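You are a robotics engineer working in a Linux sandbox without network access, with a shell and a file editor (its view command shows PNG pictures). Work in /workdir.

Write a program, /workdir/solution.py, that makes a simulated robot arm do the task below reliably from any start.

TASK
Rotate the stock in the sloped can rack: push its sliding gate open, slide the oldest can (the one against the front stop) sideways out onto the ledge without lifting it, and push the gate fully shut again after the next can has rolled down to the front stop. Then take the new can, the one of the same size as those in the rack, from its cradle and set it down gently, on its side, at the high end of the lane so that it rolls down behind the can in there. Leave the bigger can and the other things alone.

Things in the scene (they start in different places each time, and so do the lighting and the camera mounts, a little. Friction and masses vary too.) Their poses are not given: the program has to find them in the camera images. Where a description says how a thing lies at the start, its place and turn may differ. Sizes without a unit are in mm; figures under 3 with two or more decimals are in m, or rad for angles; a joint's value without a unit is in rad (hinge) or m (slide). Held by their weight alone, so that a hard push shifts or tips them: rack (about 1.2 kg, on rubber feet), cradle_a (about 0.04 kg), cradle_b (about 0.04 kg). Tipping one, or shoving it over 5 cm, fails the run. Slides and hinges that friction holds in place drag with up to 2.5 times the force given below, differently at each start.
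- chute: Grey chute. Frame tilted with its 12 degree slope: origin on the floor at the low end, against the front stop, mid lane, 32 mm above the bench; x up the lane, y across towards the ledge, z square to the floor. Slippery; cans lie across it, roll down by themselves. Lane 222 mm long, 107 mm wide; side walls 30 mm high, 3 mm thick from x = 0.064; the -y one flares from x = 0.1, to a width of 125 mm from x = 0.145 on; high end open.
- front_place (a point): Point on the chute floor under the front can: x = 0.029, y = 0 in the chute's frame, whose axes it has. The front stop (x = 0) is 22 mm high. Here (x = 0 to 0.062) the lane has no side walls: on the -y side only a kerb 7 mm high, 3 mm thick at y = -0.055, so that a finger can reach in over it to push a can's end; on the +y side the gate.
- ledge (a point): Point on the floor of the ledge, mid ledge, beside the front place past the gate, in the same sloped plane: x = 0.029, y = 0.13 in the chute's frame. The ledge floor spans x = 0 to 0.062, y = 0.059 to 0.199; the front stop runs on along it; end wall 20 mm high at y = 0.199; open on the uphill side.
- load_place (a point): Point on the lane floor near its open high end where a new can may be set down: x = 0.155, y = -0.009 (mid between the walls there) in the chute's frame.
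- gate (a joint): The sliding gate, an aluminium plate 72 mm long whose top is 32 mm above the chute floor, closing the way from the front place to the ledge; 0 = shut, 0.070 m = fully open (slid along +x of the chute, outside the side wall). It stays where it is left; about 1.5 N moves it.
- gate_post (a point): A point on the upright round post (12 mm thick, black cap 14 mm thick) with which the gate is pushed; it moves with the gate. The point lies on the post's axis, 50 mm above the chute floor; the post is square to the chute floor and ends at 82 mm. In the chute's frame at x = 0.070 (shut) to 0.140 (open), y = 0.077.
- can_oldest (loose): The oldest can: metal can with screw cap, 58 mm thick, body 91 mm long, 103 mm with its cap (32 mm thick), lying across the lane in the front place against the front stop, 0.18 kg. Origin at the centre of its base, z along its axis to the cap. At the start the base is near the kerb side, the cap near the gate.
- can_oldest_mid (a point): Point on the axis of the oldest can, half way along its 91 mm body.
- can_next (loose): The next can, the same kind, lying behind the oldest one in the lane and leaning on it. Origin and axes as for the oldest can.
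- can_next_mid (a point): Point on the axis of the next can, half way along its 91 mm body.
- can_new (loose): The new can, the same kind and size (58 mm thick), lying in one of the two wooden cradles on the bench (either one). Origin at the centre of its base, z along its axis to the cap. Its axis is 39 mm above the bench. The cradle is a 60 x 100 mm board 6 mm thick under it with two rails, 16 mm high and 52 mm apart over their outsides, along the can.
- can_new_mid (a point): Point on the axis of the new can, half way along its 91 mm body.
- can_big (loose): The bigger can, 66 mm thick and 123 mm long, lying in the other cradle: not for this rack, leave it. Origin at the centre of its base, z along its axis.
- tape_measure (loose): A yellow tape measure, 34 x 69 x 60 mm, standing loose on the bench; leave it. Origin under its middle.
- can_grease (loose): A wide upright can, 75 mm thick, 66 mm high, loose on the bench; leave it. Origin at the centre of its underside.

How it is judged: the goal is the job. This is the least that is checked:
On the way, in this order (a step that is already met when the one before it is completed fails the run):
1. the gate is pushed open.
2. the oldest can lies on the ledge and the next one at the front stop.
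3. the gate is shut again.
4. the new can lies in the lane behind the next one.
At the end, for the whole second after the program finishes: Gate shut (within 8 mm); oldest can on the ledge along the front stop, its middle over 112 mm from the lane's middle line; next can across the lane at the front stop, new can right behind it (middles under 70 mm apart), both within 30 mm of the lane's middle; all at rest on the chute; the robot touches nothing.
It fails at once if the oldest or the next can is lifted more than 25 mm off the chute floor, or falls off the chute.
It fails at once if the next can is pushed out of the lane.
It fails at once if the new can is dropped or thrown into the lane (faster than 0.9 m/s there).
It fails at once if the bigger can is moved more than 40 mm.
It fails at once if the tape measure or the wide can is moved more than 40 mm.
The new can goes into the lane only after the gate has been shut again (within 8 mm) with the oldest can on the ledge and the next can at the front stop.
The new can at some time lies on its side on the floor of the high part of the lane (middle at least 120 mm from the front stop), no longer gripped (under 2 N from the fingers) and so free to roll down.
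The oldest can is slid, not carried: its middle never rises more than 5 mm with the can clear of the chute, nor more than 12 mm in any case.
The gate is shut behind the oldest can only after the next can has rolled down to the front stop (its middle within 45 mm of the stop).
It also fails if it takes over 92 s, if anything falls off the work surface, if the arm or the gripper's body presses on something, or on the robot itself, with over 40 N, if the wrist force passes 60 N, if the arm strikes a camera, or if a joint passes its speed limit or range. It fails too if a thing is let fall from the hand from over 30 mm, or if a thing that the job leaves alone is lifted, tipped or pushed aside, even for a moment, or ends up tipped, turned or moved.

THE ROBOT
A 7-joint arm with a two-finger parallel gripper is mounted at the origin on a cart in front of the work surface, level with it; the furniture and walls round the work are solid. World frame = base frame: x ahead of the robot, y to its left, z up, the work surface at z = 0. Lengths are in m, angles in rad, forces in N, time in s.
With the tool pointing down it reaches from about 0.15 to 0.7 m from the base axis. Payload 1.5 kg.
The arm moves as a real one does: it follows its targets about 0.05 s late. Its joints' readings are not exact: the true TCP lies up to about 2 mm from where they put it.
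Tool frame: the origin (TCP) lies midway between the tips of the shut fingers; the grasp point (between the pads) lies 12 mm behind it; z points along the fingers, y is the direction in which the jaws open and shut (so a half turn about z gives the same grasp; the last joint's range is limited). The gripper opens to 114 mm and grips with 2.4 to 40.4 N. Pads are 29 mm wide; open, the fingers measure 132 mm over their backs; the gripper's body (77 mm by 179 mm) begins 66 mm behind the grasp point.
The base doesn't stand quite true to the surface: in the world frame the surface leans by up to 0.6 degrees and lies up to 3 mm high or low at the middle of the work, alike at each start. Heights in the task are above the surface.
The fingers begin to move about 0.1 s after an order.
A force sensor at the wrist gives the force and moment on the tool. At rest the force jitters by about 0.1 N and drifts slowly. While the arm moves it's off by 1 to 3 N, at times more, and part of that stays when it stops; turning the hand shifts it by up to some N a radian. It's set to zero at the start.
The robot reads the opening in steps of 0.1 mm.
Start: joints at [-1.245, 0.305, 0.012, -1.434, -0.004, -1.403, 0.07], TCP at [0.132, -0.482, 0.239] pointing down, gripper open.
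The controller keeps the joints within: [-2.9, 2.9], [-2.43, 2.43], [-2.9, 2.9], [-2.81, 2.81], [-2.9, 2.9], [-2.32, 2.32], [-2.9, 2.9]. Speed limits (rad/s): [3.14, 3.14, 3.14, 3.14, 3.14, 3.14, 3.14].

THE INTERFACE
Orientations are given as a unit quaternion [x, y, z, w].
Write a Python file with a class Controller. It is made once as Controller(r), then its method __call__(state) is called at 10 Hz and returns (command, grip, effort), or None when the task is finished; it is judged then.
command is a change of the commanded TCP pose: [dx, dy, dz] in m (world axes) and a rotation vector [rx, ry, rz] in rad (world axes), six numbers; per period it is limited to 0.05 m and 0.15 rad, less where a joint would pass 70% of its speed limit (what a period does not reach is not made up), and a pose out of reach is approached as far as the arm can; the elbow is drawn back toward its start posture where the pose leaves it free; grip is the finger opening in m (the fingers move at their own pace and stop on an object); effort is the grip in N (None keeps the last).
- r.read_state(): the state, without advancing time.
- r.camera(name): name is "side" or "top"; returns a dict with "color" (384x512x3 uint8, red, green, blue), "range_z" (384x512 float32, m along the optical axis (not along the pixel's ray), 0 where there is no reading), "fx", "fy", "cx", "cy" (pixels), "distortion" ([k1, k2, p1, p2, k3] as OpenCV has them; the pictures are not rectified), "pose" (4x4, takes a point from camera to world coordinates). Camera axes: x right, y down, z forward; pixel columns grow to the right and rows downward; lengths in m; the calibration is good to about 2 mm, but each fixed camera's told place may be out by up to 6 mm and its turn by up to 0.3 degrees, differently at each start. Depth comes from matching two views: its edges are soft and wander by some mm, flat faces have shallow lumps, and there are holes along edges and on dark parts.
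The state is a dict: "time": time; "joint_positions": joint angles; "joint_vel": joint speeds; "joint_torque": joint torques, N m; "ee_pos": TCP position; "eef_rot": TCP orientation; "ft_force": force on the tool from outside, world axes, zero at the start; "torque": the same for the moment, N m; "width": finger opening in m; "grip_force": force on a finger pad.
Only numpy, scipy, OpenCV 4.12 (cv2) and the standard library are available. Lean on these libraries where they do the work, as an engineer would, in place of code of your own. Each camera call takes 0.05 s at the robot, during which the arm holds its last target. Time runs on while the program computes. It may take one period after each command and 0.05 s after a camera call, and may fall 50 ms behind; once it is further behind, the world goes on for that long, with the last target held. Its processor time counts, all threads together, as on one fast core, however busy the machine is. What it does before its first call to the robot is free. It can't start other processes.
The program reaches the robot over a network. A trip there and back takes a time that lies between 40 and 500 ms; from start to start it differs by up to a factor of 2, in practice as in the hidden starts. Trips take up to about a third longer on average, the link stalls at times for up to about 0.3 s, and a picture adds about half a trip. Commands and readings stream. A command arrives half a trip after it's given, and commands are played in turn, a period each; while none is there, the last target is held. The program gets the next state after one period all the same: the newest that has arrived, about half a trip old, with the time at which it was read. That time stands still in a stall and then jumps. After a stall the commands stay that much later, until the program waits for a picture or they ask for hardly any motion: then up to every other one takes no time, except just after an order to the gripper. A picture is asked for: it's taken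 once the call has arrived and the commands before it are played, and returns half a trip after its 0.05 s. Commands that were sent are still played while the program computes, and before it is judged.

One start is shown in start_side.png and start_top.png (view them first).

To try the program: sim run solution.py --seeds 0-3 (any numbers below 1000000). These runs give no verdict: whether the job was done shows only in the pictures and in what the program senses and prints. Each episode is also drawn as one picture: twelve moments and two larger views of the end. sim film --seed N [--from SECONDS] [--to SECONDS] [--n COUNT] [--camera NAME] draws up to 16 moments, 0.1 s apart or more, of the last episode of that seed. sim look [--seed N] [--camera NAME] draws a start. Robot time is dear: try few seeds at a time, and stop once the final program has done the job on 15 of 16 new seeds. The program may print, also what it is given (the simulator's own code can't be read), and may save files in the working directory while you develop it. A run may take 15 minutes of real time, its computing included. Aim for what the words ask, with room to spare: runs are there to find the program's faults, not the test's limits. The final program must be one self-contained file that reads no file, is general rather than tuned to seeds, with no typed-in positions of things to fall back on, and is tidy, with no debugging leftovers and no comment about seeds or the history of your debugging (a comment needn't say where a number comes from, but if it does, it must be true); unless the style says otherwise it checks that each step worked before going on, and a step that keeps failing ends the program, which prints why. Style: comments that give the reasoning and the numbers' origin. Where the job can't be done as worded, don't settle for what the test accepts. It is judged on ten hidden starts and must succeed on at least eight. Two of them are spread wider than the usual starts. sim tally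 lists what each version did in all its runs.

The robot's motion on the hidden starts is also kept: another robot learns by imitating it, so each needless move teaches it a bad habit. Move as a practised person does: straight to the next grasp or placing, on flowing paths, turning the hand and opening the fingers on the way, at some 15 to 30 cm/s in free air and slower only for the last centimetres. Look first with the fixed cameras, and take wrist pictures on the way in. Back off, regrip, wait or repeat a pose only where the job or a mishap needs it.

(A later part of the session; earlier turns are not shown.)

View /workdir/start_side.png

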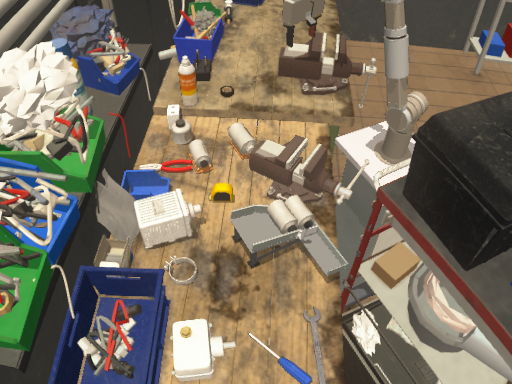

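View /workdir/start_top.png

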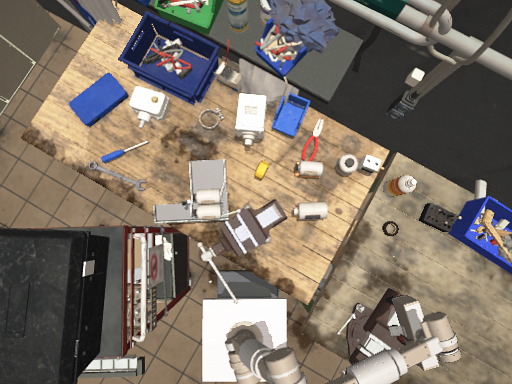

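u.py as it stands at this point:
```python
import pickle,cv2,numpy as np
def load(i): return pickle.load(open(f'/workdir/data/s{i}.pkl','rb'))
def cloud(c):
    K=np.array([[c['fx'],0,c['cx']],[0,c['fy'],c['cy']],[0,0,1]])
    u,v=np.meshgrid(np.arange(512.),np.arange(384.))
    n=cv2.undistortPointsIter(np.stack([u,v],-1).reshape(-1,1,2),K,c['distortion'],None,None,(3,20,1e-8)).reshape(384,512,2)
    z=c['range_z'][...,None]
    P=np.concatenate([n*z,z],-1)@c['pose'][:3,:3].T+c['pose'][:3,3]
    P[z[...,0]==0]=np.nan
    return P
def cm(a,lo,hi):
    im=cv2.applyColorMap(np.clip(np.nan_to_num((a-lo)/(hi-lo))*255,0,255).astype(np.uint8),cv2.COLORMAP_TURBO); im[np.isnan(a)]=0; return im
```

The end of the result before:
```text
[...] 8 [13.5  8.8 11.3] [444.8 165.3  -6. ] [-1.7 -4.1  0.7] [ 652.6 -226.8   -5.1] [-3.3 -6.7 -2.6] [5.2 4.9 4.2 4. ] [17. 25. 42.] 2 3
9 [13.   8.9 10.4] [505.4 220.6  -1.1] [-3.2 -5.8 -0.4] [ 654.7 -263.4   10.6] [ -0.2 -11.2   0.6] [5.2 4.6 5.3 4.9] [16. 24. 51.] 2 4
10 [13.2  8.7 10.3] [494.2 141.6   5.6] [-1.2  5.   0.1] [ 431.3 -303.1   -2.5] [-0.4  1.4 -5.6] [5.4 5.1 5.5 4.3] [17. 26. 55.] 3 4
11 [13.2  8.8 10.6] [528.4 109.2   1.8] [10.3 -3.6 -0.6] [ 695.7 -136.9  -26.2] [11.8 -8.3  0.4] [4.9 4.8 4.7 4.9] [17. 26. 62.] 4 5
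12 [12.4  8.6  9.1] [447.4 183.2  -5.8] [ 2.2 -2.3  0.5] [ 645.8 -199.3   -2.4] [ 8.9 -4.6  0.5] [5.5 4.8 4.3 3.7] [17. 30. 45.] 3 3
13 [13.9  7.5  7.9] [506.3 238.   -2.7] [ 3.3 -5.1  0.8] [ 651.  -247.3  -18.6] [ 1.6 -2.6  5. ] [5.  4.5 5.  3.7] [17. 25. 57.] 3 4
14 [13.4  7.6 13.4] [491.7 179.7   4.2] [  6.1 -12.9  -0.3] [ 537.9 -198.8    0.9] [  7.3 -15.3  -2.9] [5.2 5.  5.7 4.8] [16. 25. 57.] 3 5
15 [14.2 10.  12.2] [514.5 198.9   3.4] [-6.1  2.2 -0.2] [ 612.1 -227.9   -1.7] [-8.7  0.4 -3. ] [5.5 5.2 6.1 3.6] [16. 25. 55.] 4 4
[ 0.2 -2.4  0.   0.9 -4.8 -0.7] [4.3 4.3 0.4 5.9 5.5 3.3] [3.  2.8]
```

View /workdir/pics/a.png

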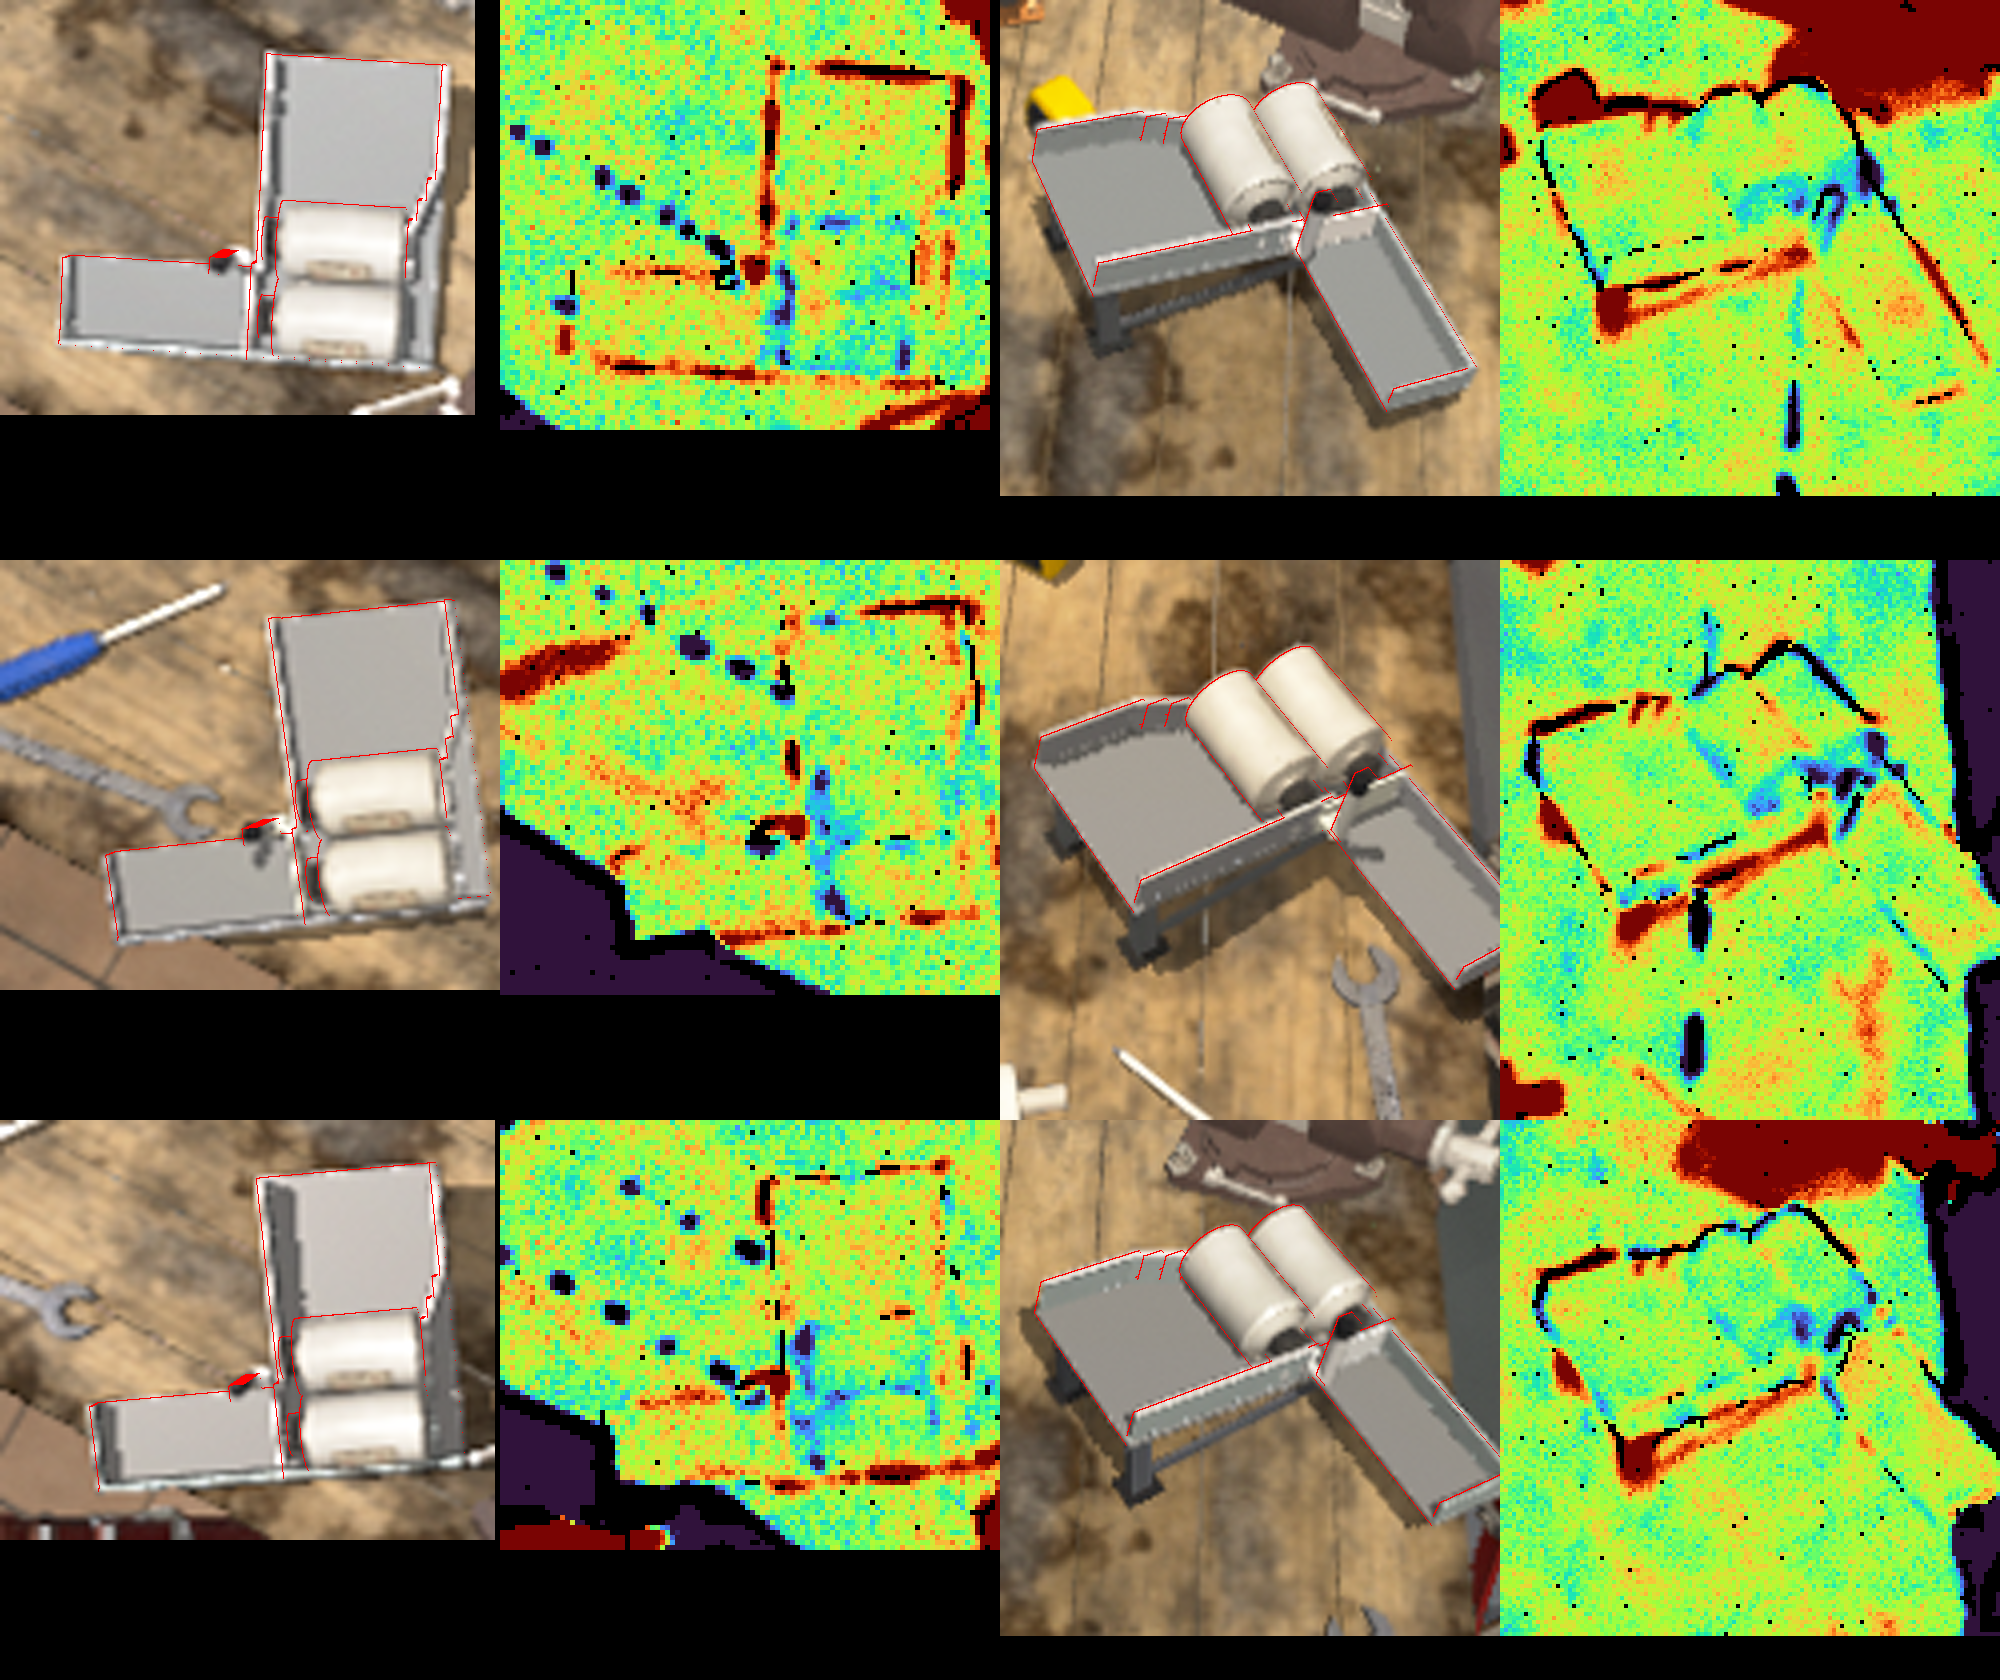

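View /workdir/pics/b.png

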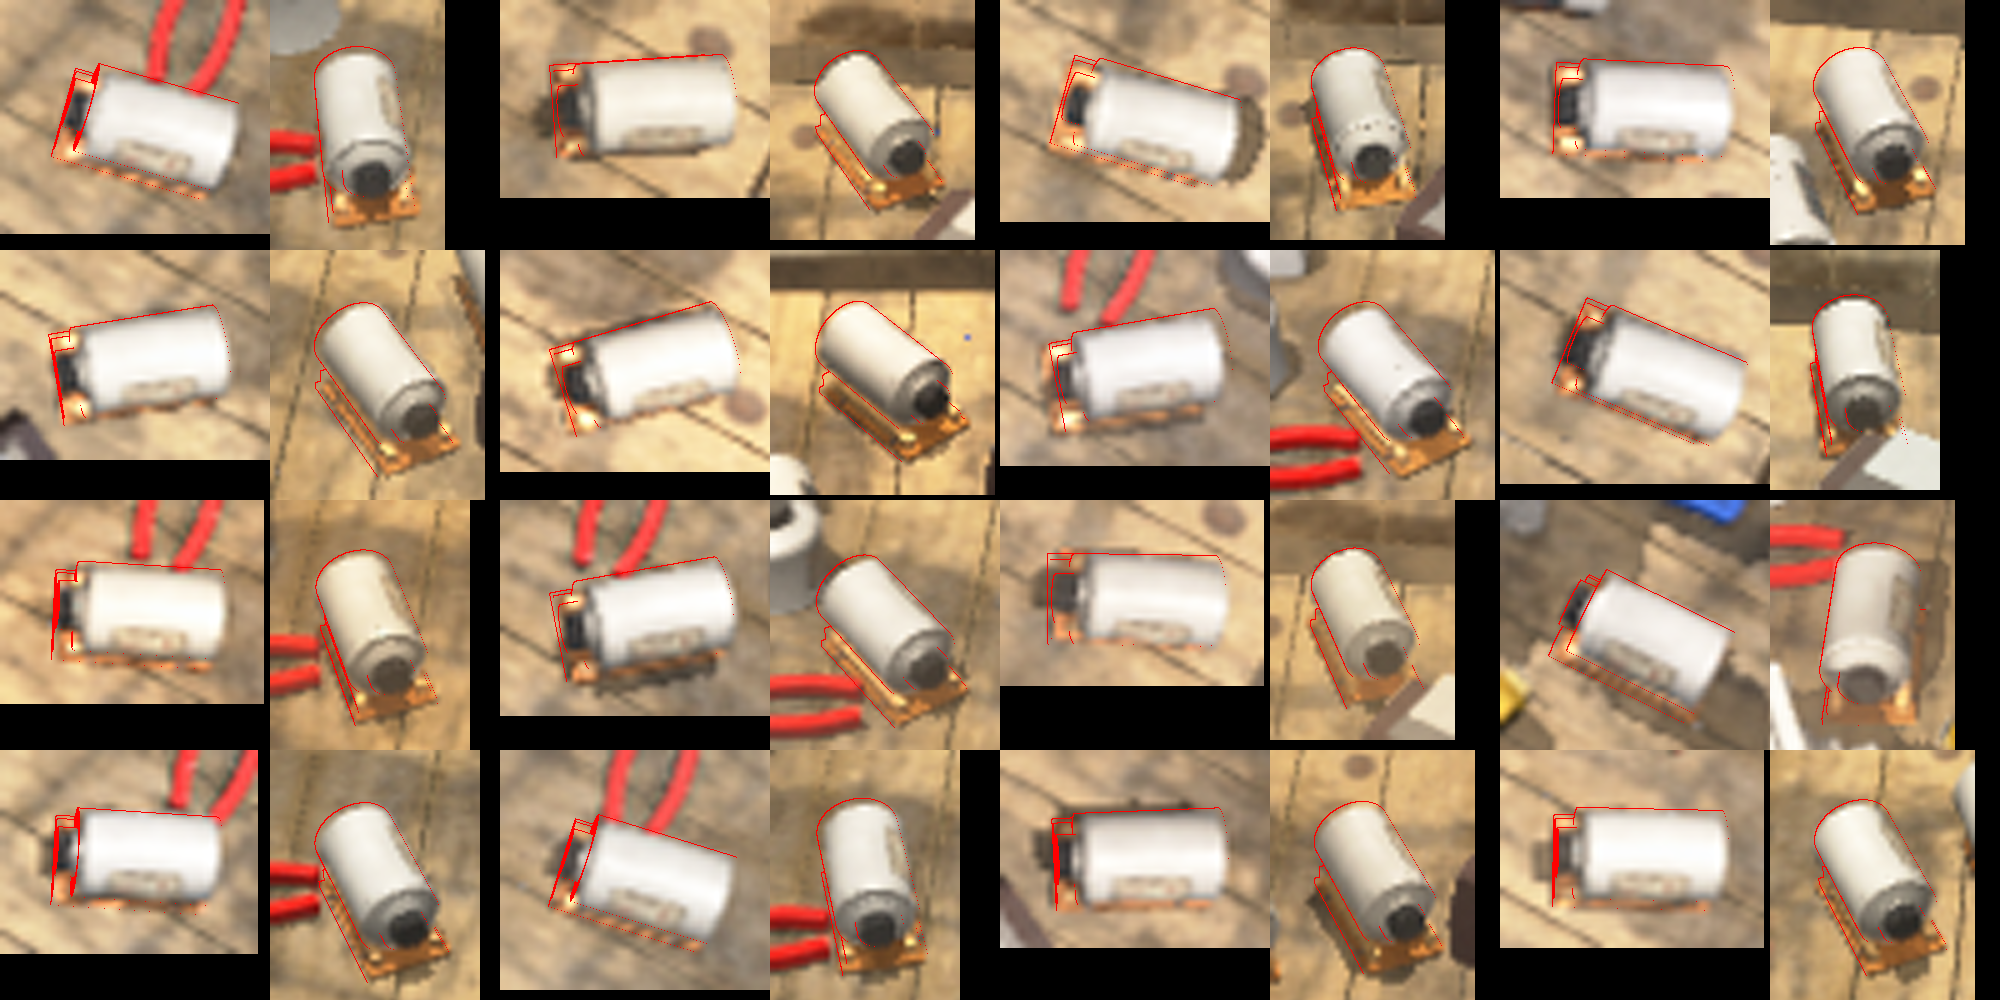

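```bash
cd /workdir; cat > ex.py <<'E'
import numpy as np, pickle
from scipy.spatial.transform import Rotation as Ro, Slerp
def att(jaw,tilt=0,az=0):
    y=np.array([np.cos(jaw),np.sin(jaw),0]);z=np.array([0,0,-1.])
    R=Ro.from_matrix(np.c_[np.cross(y,z),y,z])
    return Ro.from_rotvec(tilt*np.array([np.sin(az),-np.cos(az),0]))*R
class Controller:
    def __init__(s, r):
        s.r=r;s.log=[];s.pics=[];s.g=s.run()
    def go(s,p,R,T,grip):
        n=int(T*10);p0=s.p.copy();sl=Slerp([0,1],Ro.concatenate([s.R,R]))
        for i in range(1,n+1):
            a=.5-.5*np.cos(np.pi*i/n);q=p0+(np.array(p)-p0)*a;Q=sl(a)
            c=np.r_[q-s.p,(Q*s.R.inv()).as_rotvec()];s.p,s.R=q,Q
            yield c,grip,None
    def pic(s,grip):
        for i in range(4): yield np.zeros(6),grip,None
        s.pics.append((s.st,s.r.camera('side'),s.r.camera('top')))
    def run(s):
        s.p=s.st['ee_pos'].copy();s.R=Ro.from_quat(s.st['eef_rot']);r=np.radians
        yield from s.go([.42,-.25,.36],att(r(180)),1.8,.114)
        yield from s.go([.68,.30,.52],att(r(147),r(42),r(57)),3,.114)
        yield from s.pic(.114)
        yield from s.go(s.p,s.R,1,0)
        yield from s.pic(0)
        yield from s.go(s.p,att(r(237),r(42),r(57)),1.8,0)
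        yield from s.pic(0)
        yield from s.go([.60,.1,.22],att(r(180)),2.5,0)
        yield from s.pic(0)
        yield from s.go([.66,-.1,.14],att(r(180)),1.5,.06)
        yield from s.go([.70,-.26,.14],att(r(180)),1.5,.06)
        yield from s.pic(.06)
        pickle.dump((s.log,s.pics),open('/workdir/data/ex.pkl','wb'))
    def __call__(s, st):
        s.st=st
        o=next(s.g,None)
        s.log.append((st,s.p.copy(),s.R.as_quat(),o))
        return o
E
sim run ex.py --seeds 8; cat > v.py <<'E'
from u import *
from scipy.spatial.transform import Rotation as Ro
log,pics=pickle.load(open('data/ex.pkl','rb'))
np.set_printoptions(precision=3,suppress=True,linewidth=200)
for st,p,q,o in log[::2]: print('%.2f'%st['time'],p,((st['ee_pos']-p)*1e3).round(1),st['ft_force'].round(1),round(st['width'],4),st['joint_positions'].round(2))
ims=[]
for st,c,_ in pics[:3]:
    K=np.array([[c['fx'],0,c['cx']],[0,c['fy'],c['cy']],[0,0,1]]);T=np.linalg.inv(c['pose']);R=Ro.from_quat(st['eef_rot'])
    pr=lambda P:cv2.projectPoints((R.apply(P)+st['ee_pos'])@T[:3,:3].T+T[:3,3],np.zeros(3),np.zeros(3),K,c['distortion'])[0][:,0]
    a,b=np.meshgrid(np.arange(-.11,.11,.0003333),np.arange(-.3,.03,.0003333))
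    P=np.stack([a*0,a,b] if len(ims)<2 else [a,a*0,b],-1)
    uv=pr(P.reshape(-1,3)).reshape(*a.shape,2).astype('f')
    im=cv2.remap(c['color'][:,:,::-1],uv,None,cv2.INTER_CUBIC)
    for k in range(0,990,30): im[k,::4]=(0,255,0)
    for k in range(0,660,30): im[::4,k]=(0,255,0)
    im[900,:]=im[:,330]=(0,0,255)
    ims.append(im)
cv2.imwrite('pics/a.png',np.hstack(ims))
E
python3 v.py
```

View /workdir/pics/a.png

```text
seed 8: ran (17.87 s)
  peaks (forces smoothed over 0.04 s; joint_speed as a share of its limit): {'wrist_N': 3.66, 'joint_speed': 0.43}
seed 8 drawn, picture: /workdir/pics/film_17_8.png
1 run
0.00 [ 0.137 -0.48   0.239] [-2.2 -1.8 -0.9] [0. 0. 0.] 0.1142 [-1.25  0.3   0.01 -1.43  0.   -1.4   0.07]
0.17 [ 0.154 -0.466  0.246] [-19.  -14.9  -6.7] [-0.1 -0.6 -0.4] 0.1141 [-1.24  0.3   0.01 -1.43 -0.   -1.4   0.07]
0.38 [ 0.186 -0.44   0.26 ] [-33.9 -27.5 -11.2] [ 0.2  0.  -0.3] 0.114 [-1.2   0.28  0.02 -1.44 -0.   -1.42  0.14]
0.58 [ 0.229 -0.405  0.278] [-44.1 -36.4 -15.7] [-0.5  0.2 -1.1] 0.114 [-1.13  0.24  0.03 -1.45 -0.01 -1.44  0.25]
0.78 [ 0.277 -0.366  0.299] [-50.2 -39.6 -19.5] [ 0.   0.7 -1.3] 0.114 [-1.04  0.2   0.06 -1.45 -0.01 -1.49  0.42]
0.97 [ 0.326 -0.326  0.32 ] [-53.  -40.2 -21.2] [ 0.2 -0.  -1. ] 0.114 [-0.94  0.18  0.1  -1.43 -0.02 -1.54  0.6 ]
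1.18 [ 0.369 -0.291  0.338] [-44.6 -33.3 -16.8] [ 1.2  1.6 -0.5] 0.114 [-0.83  0.18  0.15 -1.37 -0.03 -1.6   0.8 ]
1.38 [ 0.401 -0.266  0.352] [-33.5 -23.1 -10.2] [ 0.8 -0.6  0. ] 0.114 [-0.74  0.19  0.18 -1.3  -0.04 -1.65  0.97]
1.58 [ 0.418 -0.252  0.359] [-18.9 -10.9  -3.9] [ 0.6  1.  -0.2] 0.114 [-0.67  0.22  0.21 -1.23 -0.05 -1.7   1.09]
1.78 [ 0.421 -0.248  0.36 ] [-5.4 -1.1  1.5] [0.5 0.4 0.1] 0.114 [-0.63  0.24  0.21 -1.18 -0.05 -1.72  1.14]
1.98 [ 0.426 -0.237  0.364] [ -8.1 -11.5  -2.2] [-0.1  0.1 -0.1] 0.114 [-0.61  0.25  0.21 -1.17 -0.05 -1.73  1.15]
2.18 [ 0.437 -0.213  0.371] [-16.6 -25.7  -6.2] [-0.4 -0.3 -0.1] 0.114 [-0.6   0.25  0.2  -1.16 -0.03 -1.75  1.18]
2.20 [ 0.453 -0.179  0.381] [-31.8 -57.7 -15.6] [-0.1 -0.2  0.1] 0.114 [-0.6   0.25  0.2  -1.16 -0.03 -1.75  1.19]
2.58 [ 0.474 -0.137  0.393] [-38.6 -75.3 -19.3] [-2.6 -6.5 -0.2] 0.114 [-0.55  0.26  0.2  -1.13 -0.01 -1.78  1.27]
2.78 [ 0.497 -0.087  0.407] [-39.2 -79.  -22.6] [-0.1 -0.4 -0.9] 0.114 [-0.5   0.26  0.22 -1.08  0.06 -1.8   1.38]
2.98 [ 0.523 -0.032  0.423] [-46.4 -91.2 -25.9] [-0.3 -0.1 -0.2] 0.114 [-0.45  0.27  0.24 -1.04  0.11 -1.82  1.5 ]
3.18 [0.55  0.025 0.44 ] [-49.1 -99.9 -27.4] [-0.3  0.8 -0.5] 0.114 [-0.39  0.29  0.26 -0.98  0.16 -1.83  1.66]
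3.38 [0.577 0.082 0.457] [ -50.5 -103.7  -28.8] [ 0.6  0.6 -1. ] 0.114 [-0.33  0.31  0.28 -0.92  0.21 -1.82  1.81]
3.58 [0.603 0.137 0.473] [ -48.6 -101.4  -28.5] [-0.3  0.9  0.4] 0.114 [-0.26  0.34  0.31 -0.85  0.25 -1.79  1.98]
3.78 [0.626 0.187 0.487] [-43.8 -92.6 -26.3] [ 1.3 -0.5  0.5] 0.114 [-0.18  0.37  0.33 -0.78  0.26 -1.74  2.14]
3.98 [0.647 0.229 0.499] [-38.6 -81.7 -23.6] [ 0.1  1.  -0.8] 0.114 [-0.1   0.41  0.35 -0.7   0.26 -1.69  2.28]
4.18 [0.663 0.263 0.509] [-32.1 -66.9 -20. ] [ 0.2  0.5 -0.1] 0.114 [-0.02  0.46  0.37 -0.63  0.24 -1.65  2.39]
4.38 [0.674 0.287 0.516] [-24.9 -48.8 -15.6] [-0.6  2.  -0.5] 0.114 [ 0.05  0.5   0.38 -0.55  0.21 -1.61  2.49]
4.58 [0.679 0.298 0.52 ] [-16.1 -30.4 -10.5] [ 0.4 -0.3  0.7] 0.114 [ 0.1   0.54  0.39 -0.47  0.18 -1.59  2.56]
4.78 [0.68 0.3  0.52] [ -7.3 -11.3  -4.8] [ 0.2  0.8 -1. ] 0.114 [ 0.14  0.58  0.4  -0.41  0.16 -1.58  2.61]
4.98 [0.68 0.3  0.52] [-3.2 -1.9 -1.1] [-0.8  0.4 -0.3] 0.114 [ 0.16  0.59  0.4  -0.38  0.15 -1.58  2.62]
5.18 [0.68 0.3  0.52] [-2.6 -1.  -0.2] [-0.2  0.2 -0.3] 0.114 [ 0.16  0.59  0.4  -0.38  0.15 -1.58  2.62]
5.66 [0.68 0.3  0.52] [-2.5 -0.3  0.3] [-0.2  0.3 -0.4] 0.1109 [ 0.16  0.59  0.41 -0.38  0.15 -1.57  2.62]
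5.86 [0.68 0.3  0.52] [-2.4 -0.5  0.4] [ 0.   0.3 -0.3] 0.0897 [ 0.15  0.59  0.41 -0.38  0.15 -1.57  2.62]
6.05 [0.68 0.3  0.52] [-2.3 -0.6  0.4] [-0.2  0.1 -0.3] 0.068 [ 0.15  0.59  0.41 -0.38  0.15 -1.57  2.62]
6.25 [0.68 0.3  0.52] [-2.3 -0.6  0.5] [-0.1  0.2 -0.3] 0.0455 [ 0.15  0.59  0.41 -0.38  0.15 -1.57  2.62]
6.46 [0.68 0.3  0.52] [-2.2 -0.7  0.5] [ 0.   0.3 -0.3] 0.0219 [ 0.15  0.59  0.41 -0.38  0.15 -1.57  2.62]
6.66 [0.68 0.3  0.52] [-2.1 -0.7  0.5] [-0.1  0.2 -0.3] 0.0017 [ 0.15  0.59  0.41 -0.38  0.15 -1.57  2.62]
6.85 [0.68 0.3  0.52] [-2.1 -0.7  0.2] [-0.2  0.2 -0.3] 0.0004 [ 0.15  0.59  0.41 -0.38  0.15 -1.57  2.62]
7.31 [0.68 0.3  0.52] [-2.2 -0.6 -0.2] [ 0.2  0.6 -0.6] 0.0004 [ 0.15  0.59  0.41 -0.38  0.15 -1.57  2.61]
7.50 [0.68 0.3  0.52] [-2.  -0.6 -0.3] [-0.1  0.8  0.9] 0.0004 [ 0.15  0.59  0.42 -0.38  0.14 -1.57  2.52]
7.69 [0.68 0.3  0.52] [-1.6 -0.5 -0.4] [-0.3 -0.1 -0.3] 0.0004 [ 0.15  0.59  0.43 -0.38  0.13 -1.57  2.36]
7.91 [0.68 0.3  0.52] [-1.3 -0.4 -0.9] [ 0.1 -0.1 -0.6] 0.0004 [ 0.14  0.59  0.45 -0.38  0.11 -1.57  2.1 ]
8.10 [0.68 0.3  0.52] [-0.8 -0.4 -2. ] [-0.5  1.   0.3] 0.0004 [ 0.14  0.59  0.47 -0.39  0.1  -1.57  1.85]
8.30 [0.68 0.3  0.52] [-1.1 -0.5 -2.4] [ 0.9 -0.   0.3] 0.0004 [ 0.13  0.59  0.49 -0.39  0.08 -1.57  1.58]
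8.50 [0.68 0.3  0.52] [-1.2 -0.5 -2.4] [-0.2  0.3 -1. ] 0.0004 [ 0.13  0.59  0.51 -0.4   0.07 -1.57  1.35]
8.70 [0.68 0.3  0.52] [-1.2 -0.6 -2.4] [ 0.7  0.2 -0.4] 0.0004 [ 0.12  0.59  0.51 -0.4   0.06 -1.57  1.17]
8.91 [0.68 0.3  0.52] [-1.2 -0.5 -2.4] [ 0.7  0.4 -0.4] 0.0004 [ 0.12  0.58  0.52 -0.4   0.06 -1.57  1.08]
9.11 [0.68 0.3  0.52] [-1.5 -1.2 -1.6] [ 0.6 -0.2 -0. ] 0.0004 [ 0.12  0.58  0.51 -0.4   0.07 -1.57  1.07]
9.30 [0.68  0.299 0.519] [-1.4 -1.  -0.2] [ 0.4  0.2 -0.2] 0.0004 [ 0.13  0.58  0.5  -0.4   0.07 -1.57  1.07]
9.75 [0.677 0.293 0.509] [ 0.   5.8 11.4] [0.5 0.  0.5] 0.0004 [ 0.13  0.58  0.49 -0.4   0.08 -1.57  1.07]
9.94 [0.672 0.281 0.491] [ 2.3 13.5 21.6] [0.7 0.4 0. ] 0.0004 [ 0.12  0.56  0.47 -0.45  0.09 -1.55  1.09]
10.16 [0.665 0.264 0.466] [ 4.1 18.9 29.1] [-0.1  0.5 -0. ] 0.0004 [ 0.12  0.52  0.43 -0.56  0.11 -1.51  1.13]
10.35 [0.657 0.243 0.434] [ 6.2 24.3 37.1] [ 1.2  0.7 -0.6] 0.0004 [ 0.12  0.49  0.38 -0.66  0.11 -1.48  1.18]
10.56 [0.647 0.219 0.398] [ 7.5 25.9 40.4] [-0.4  0.4  0.1] 0.0004 [ 0.12  0.46  0.32 -0.76  0.1  -1.46  1.26]
10.76 [0.637 0.194 0.361] [ 8.3 27.4 42.5] [-0.2 -0.3 -0.8] 0.0004 [ 0.14  0.44  0.27 -0.85  0.07 -1.45  1.36]
10.95 [0.628 0.169 0.324] [ 7.8 31.1 44.5] [-1.   0.6 -0.7] 0.0004 [ 0.16  0.44  0.22 -0.93  0.05 -1.44  1.45]
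11.02 [0.619 0.146 0.29 ] [13.4 46.8 68.1] [ 0.7  0.7 -0.5] 0.0004 [ 0.16  0.44  0.2  -0.95  0.04 -1.44  1.48]
11.36 [0.611 0.127 0.261] [13.2 37.4 62. ] [ 0.7 -1.5  0.9] 0.0004 [ 0.17  0.46  0.16 -1.    0.02 -1.45  1.58]
11.56 [0.605 0.112 0.239] [ 9.3 34.1 48.1] [1.3 0.6 0.5] 0.0004 [ 0.19  0.49  0.12 -1.04 -0.   -1.46  1.66]
11.76 [0.601 0.103 0.225] [ 6.4 23.4 34. ] [0.3 1.  0.8] 0.0004 [ 0.19  0.51  0.1  -1.07 -0.01 -1.47  1.73]
11.96 [0.6  0.1  0.22] [ 2.2  9.9 16.6] [ 0.6  0.9 -0.3] 0.0004 [ 0.19  0.54  0.08 -1.09 -0.02 -1.48  1.78]
12.16 [0.6  0.1  0.22] [-1.4  2.2  3.6] [-0.7  0.7  0.3] 0.0004 [ 0.19  0.56  0.07 -1.1  -0.03 -1.49  1.81]
12.36 [0.6  0.1  0.22] [-2.5  0.5  0.4] [0.1 0.4 0.2] 0.0004 [ 0.19  0.56  0.06 -1.1  -0.03 -1.49  1.81]
12.95 [0.603 0.091 0.217] [-5.   7.8  3.5] [0.1 0.5 0. ] 0.0004 [ 0.18  0.56  0.07 -1.1  -0.03 -1.49  1.82]
13.15 [0.61  0.067 0.207] [-9.6 26.6 10.3] [0.6 1.  0.4] 0.0127 [ 0.17  0.56  0.07 -1.1  -0.03 -1.48  1.8 ]
13.36 [0.621 0.031 0.192] [-15.   40.8  17.3] [-0.4  0.8 -0.2] 0.036 [ 0.14  0.57  0.07 -1.11 -0.04 -1.47  1.77]
13.56 [ 0.633 -0.01   0.176] [-16.1  48.8  19. ] [ 1.2 -0.8 -0.2] 0.0574 [ 0.08  0.6   0.06 -1.11 -0.03 -1.44  1.71]
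13.75 [ 0.645 -0.05   0.16 ] [-19.5  48.6  17.2] [-0.4  1.   0.4] 0.06 [ 0.02  0.63  0.06 -1.1  -0.04 -1.43  1.65]
13.96 [ 0.654 -0.081  0.148] [-15.7  35.4  12.7] [-0.5  0.2  0.1] 0.06 [-0.05  0.67  0.06 -1.07 -0.04 -1.41  1.58]
14.15 [ 0.659 -0.098  0.141] [-10.8  18.5   8. ] [-0.9 -0.5 -0.5] 0.06 [-0.1   0.71  0.06 -1.04 -0.04 -1.41  1.54]
14.35 [ 0.66  -0.102  0.14 ] [-4.7  4.5  1.6] [-0.1  0.3  0.1] 0.06 [-0.13  0.73  0.07 -1.01 -0.05 -1.4   1.51]
14.55 [ 0.664 -0.115  0.14 ] [-5.9 14.2  0.2] [-0.2  0.7  0. ] 0.06 [-0.14  0.74  0.08 -1.   -0.05 -1.41  1.5 ]
14.75 [ 0.67 -0.14  0.14] [-9.5 33.   0.5] [ 0.2  1.3 -0.7] 0.06 [-0.15  0.75  0.08 -0.98 -0.06 -1.42  1.49]
14.96 [ 0.678 -0.172  0.14 ] [-11.9  37.7   0.5] [-0.   0.6  0.6] 0.06 [-0.19  0.78  0.09 -0.93 -0.06 -1.44  1.46]
15.16 [ 0.686 -0.205  0.14 ] [-13.   39.8   0.3] [ 0.2  0.7 -0.7] 0.06 [-0.23  0.82  0.1  -0.86 -0.08 -1.48  1.42]
15.36 [ 0.693 -0.234  0.14 ] [-12.   34.8   0.2] [-0.1  1.6 -0.2] 0.06 [-0.28  0.87  0.12 -0.76 -0.09 -1.52  1.38]
15.56 [ 0.698 -0.253  0.14 ] [-9.5 20.4  0.1] [0.4 0.5 0.3] 0.06 [-0.32  0.92  0.13 -0.65 -0.11 -1.57  1.34]
15.75 [ 0.7  -0.26  0.14] [-5.9  5.9 -0.1] [ 0.6 -0.7 -0.5] 0.06 [-0.35  0.97  0.15 -0.56 -0.13 -1.62  1.31]
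15.96 [ 0.7  -0.26  0.14] [-3.6 -4.2 -0.3] [-0.1 -0.1 -0.3] 0.06 [-0.36  1.    0.16 -0.5  -0.14 -1.65  1.3 ]
16.15 [ 0.7  -0.26  0.14] [-3.  -3.2 -0. ] [-0.1  0.2 -0.4] 0.06 [-0.36  1.    0.17 -0.5  -0.14 -1.65  1.3 ]
```

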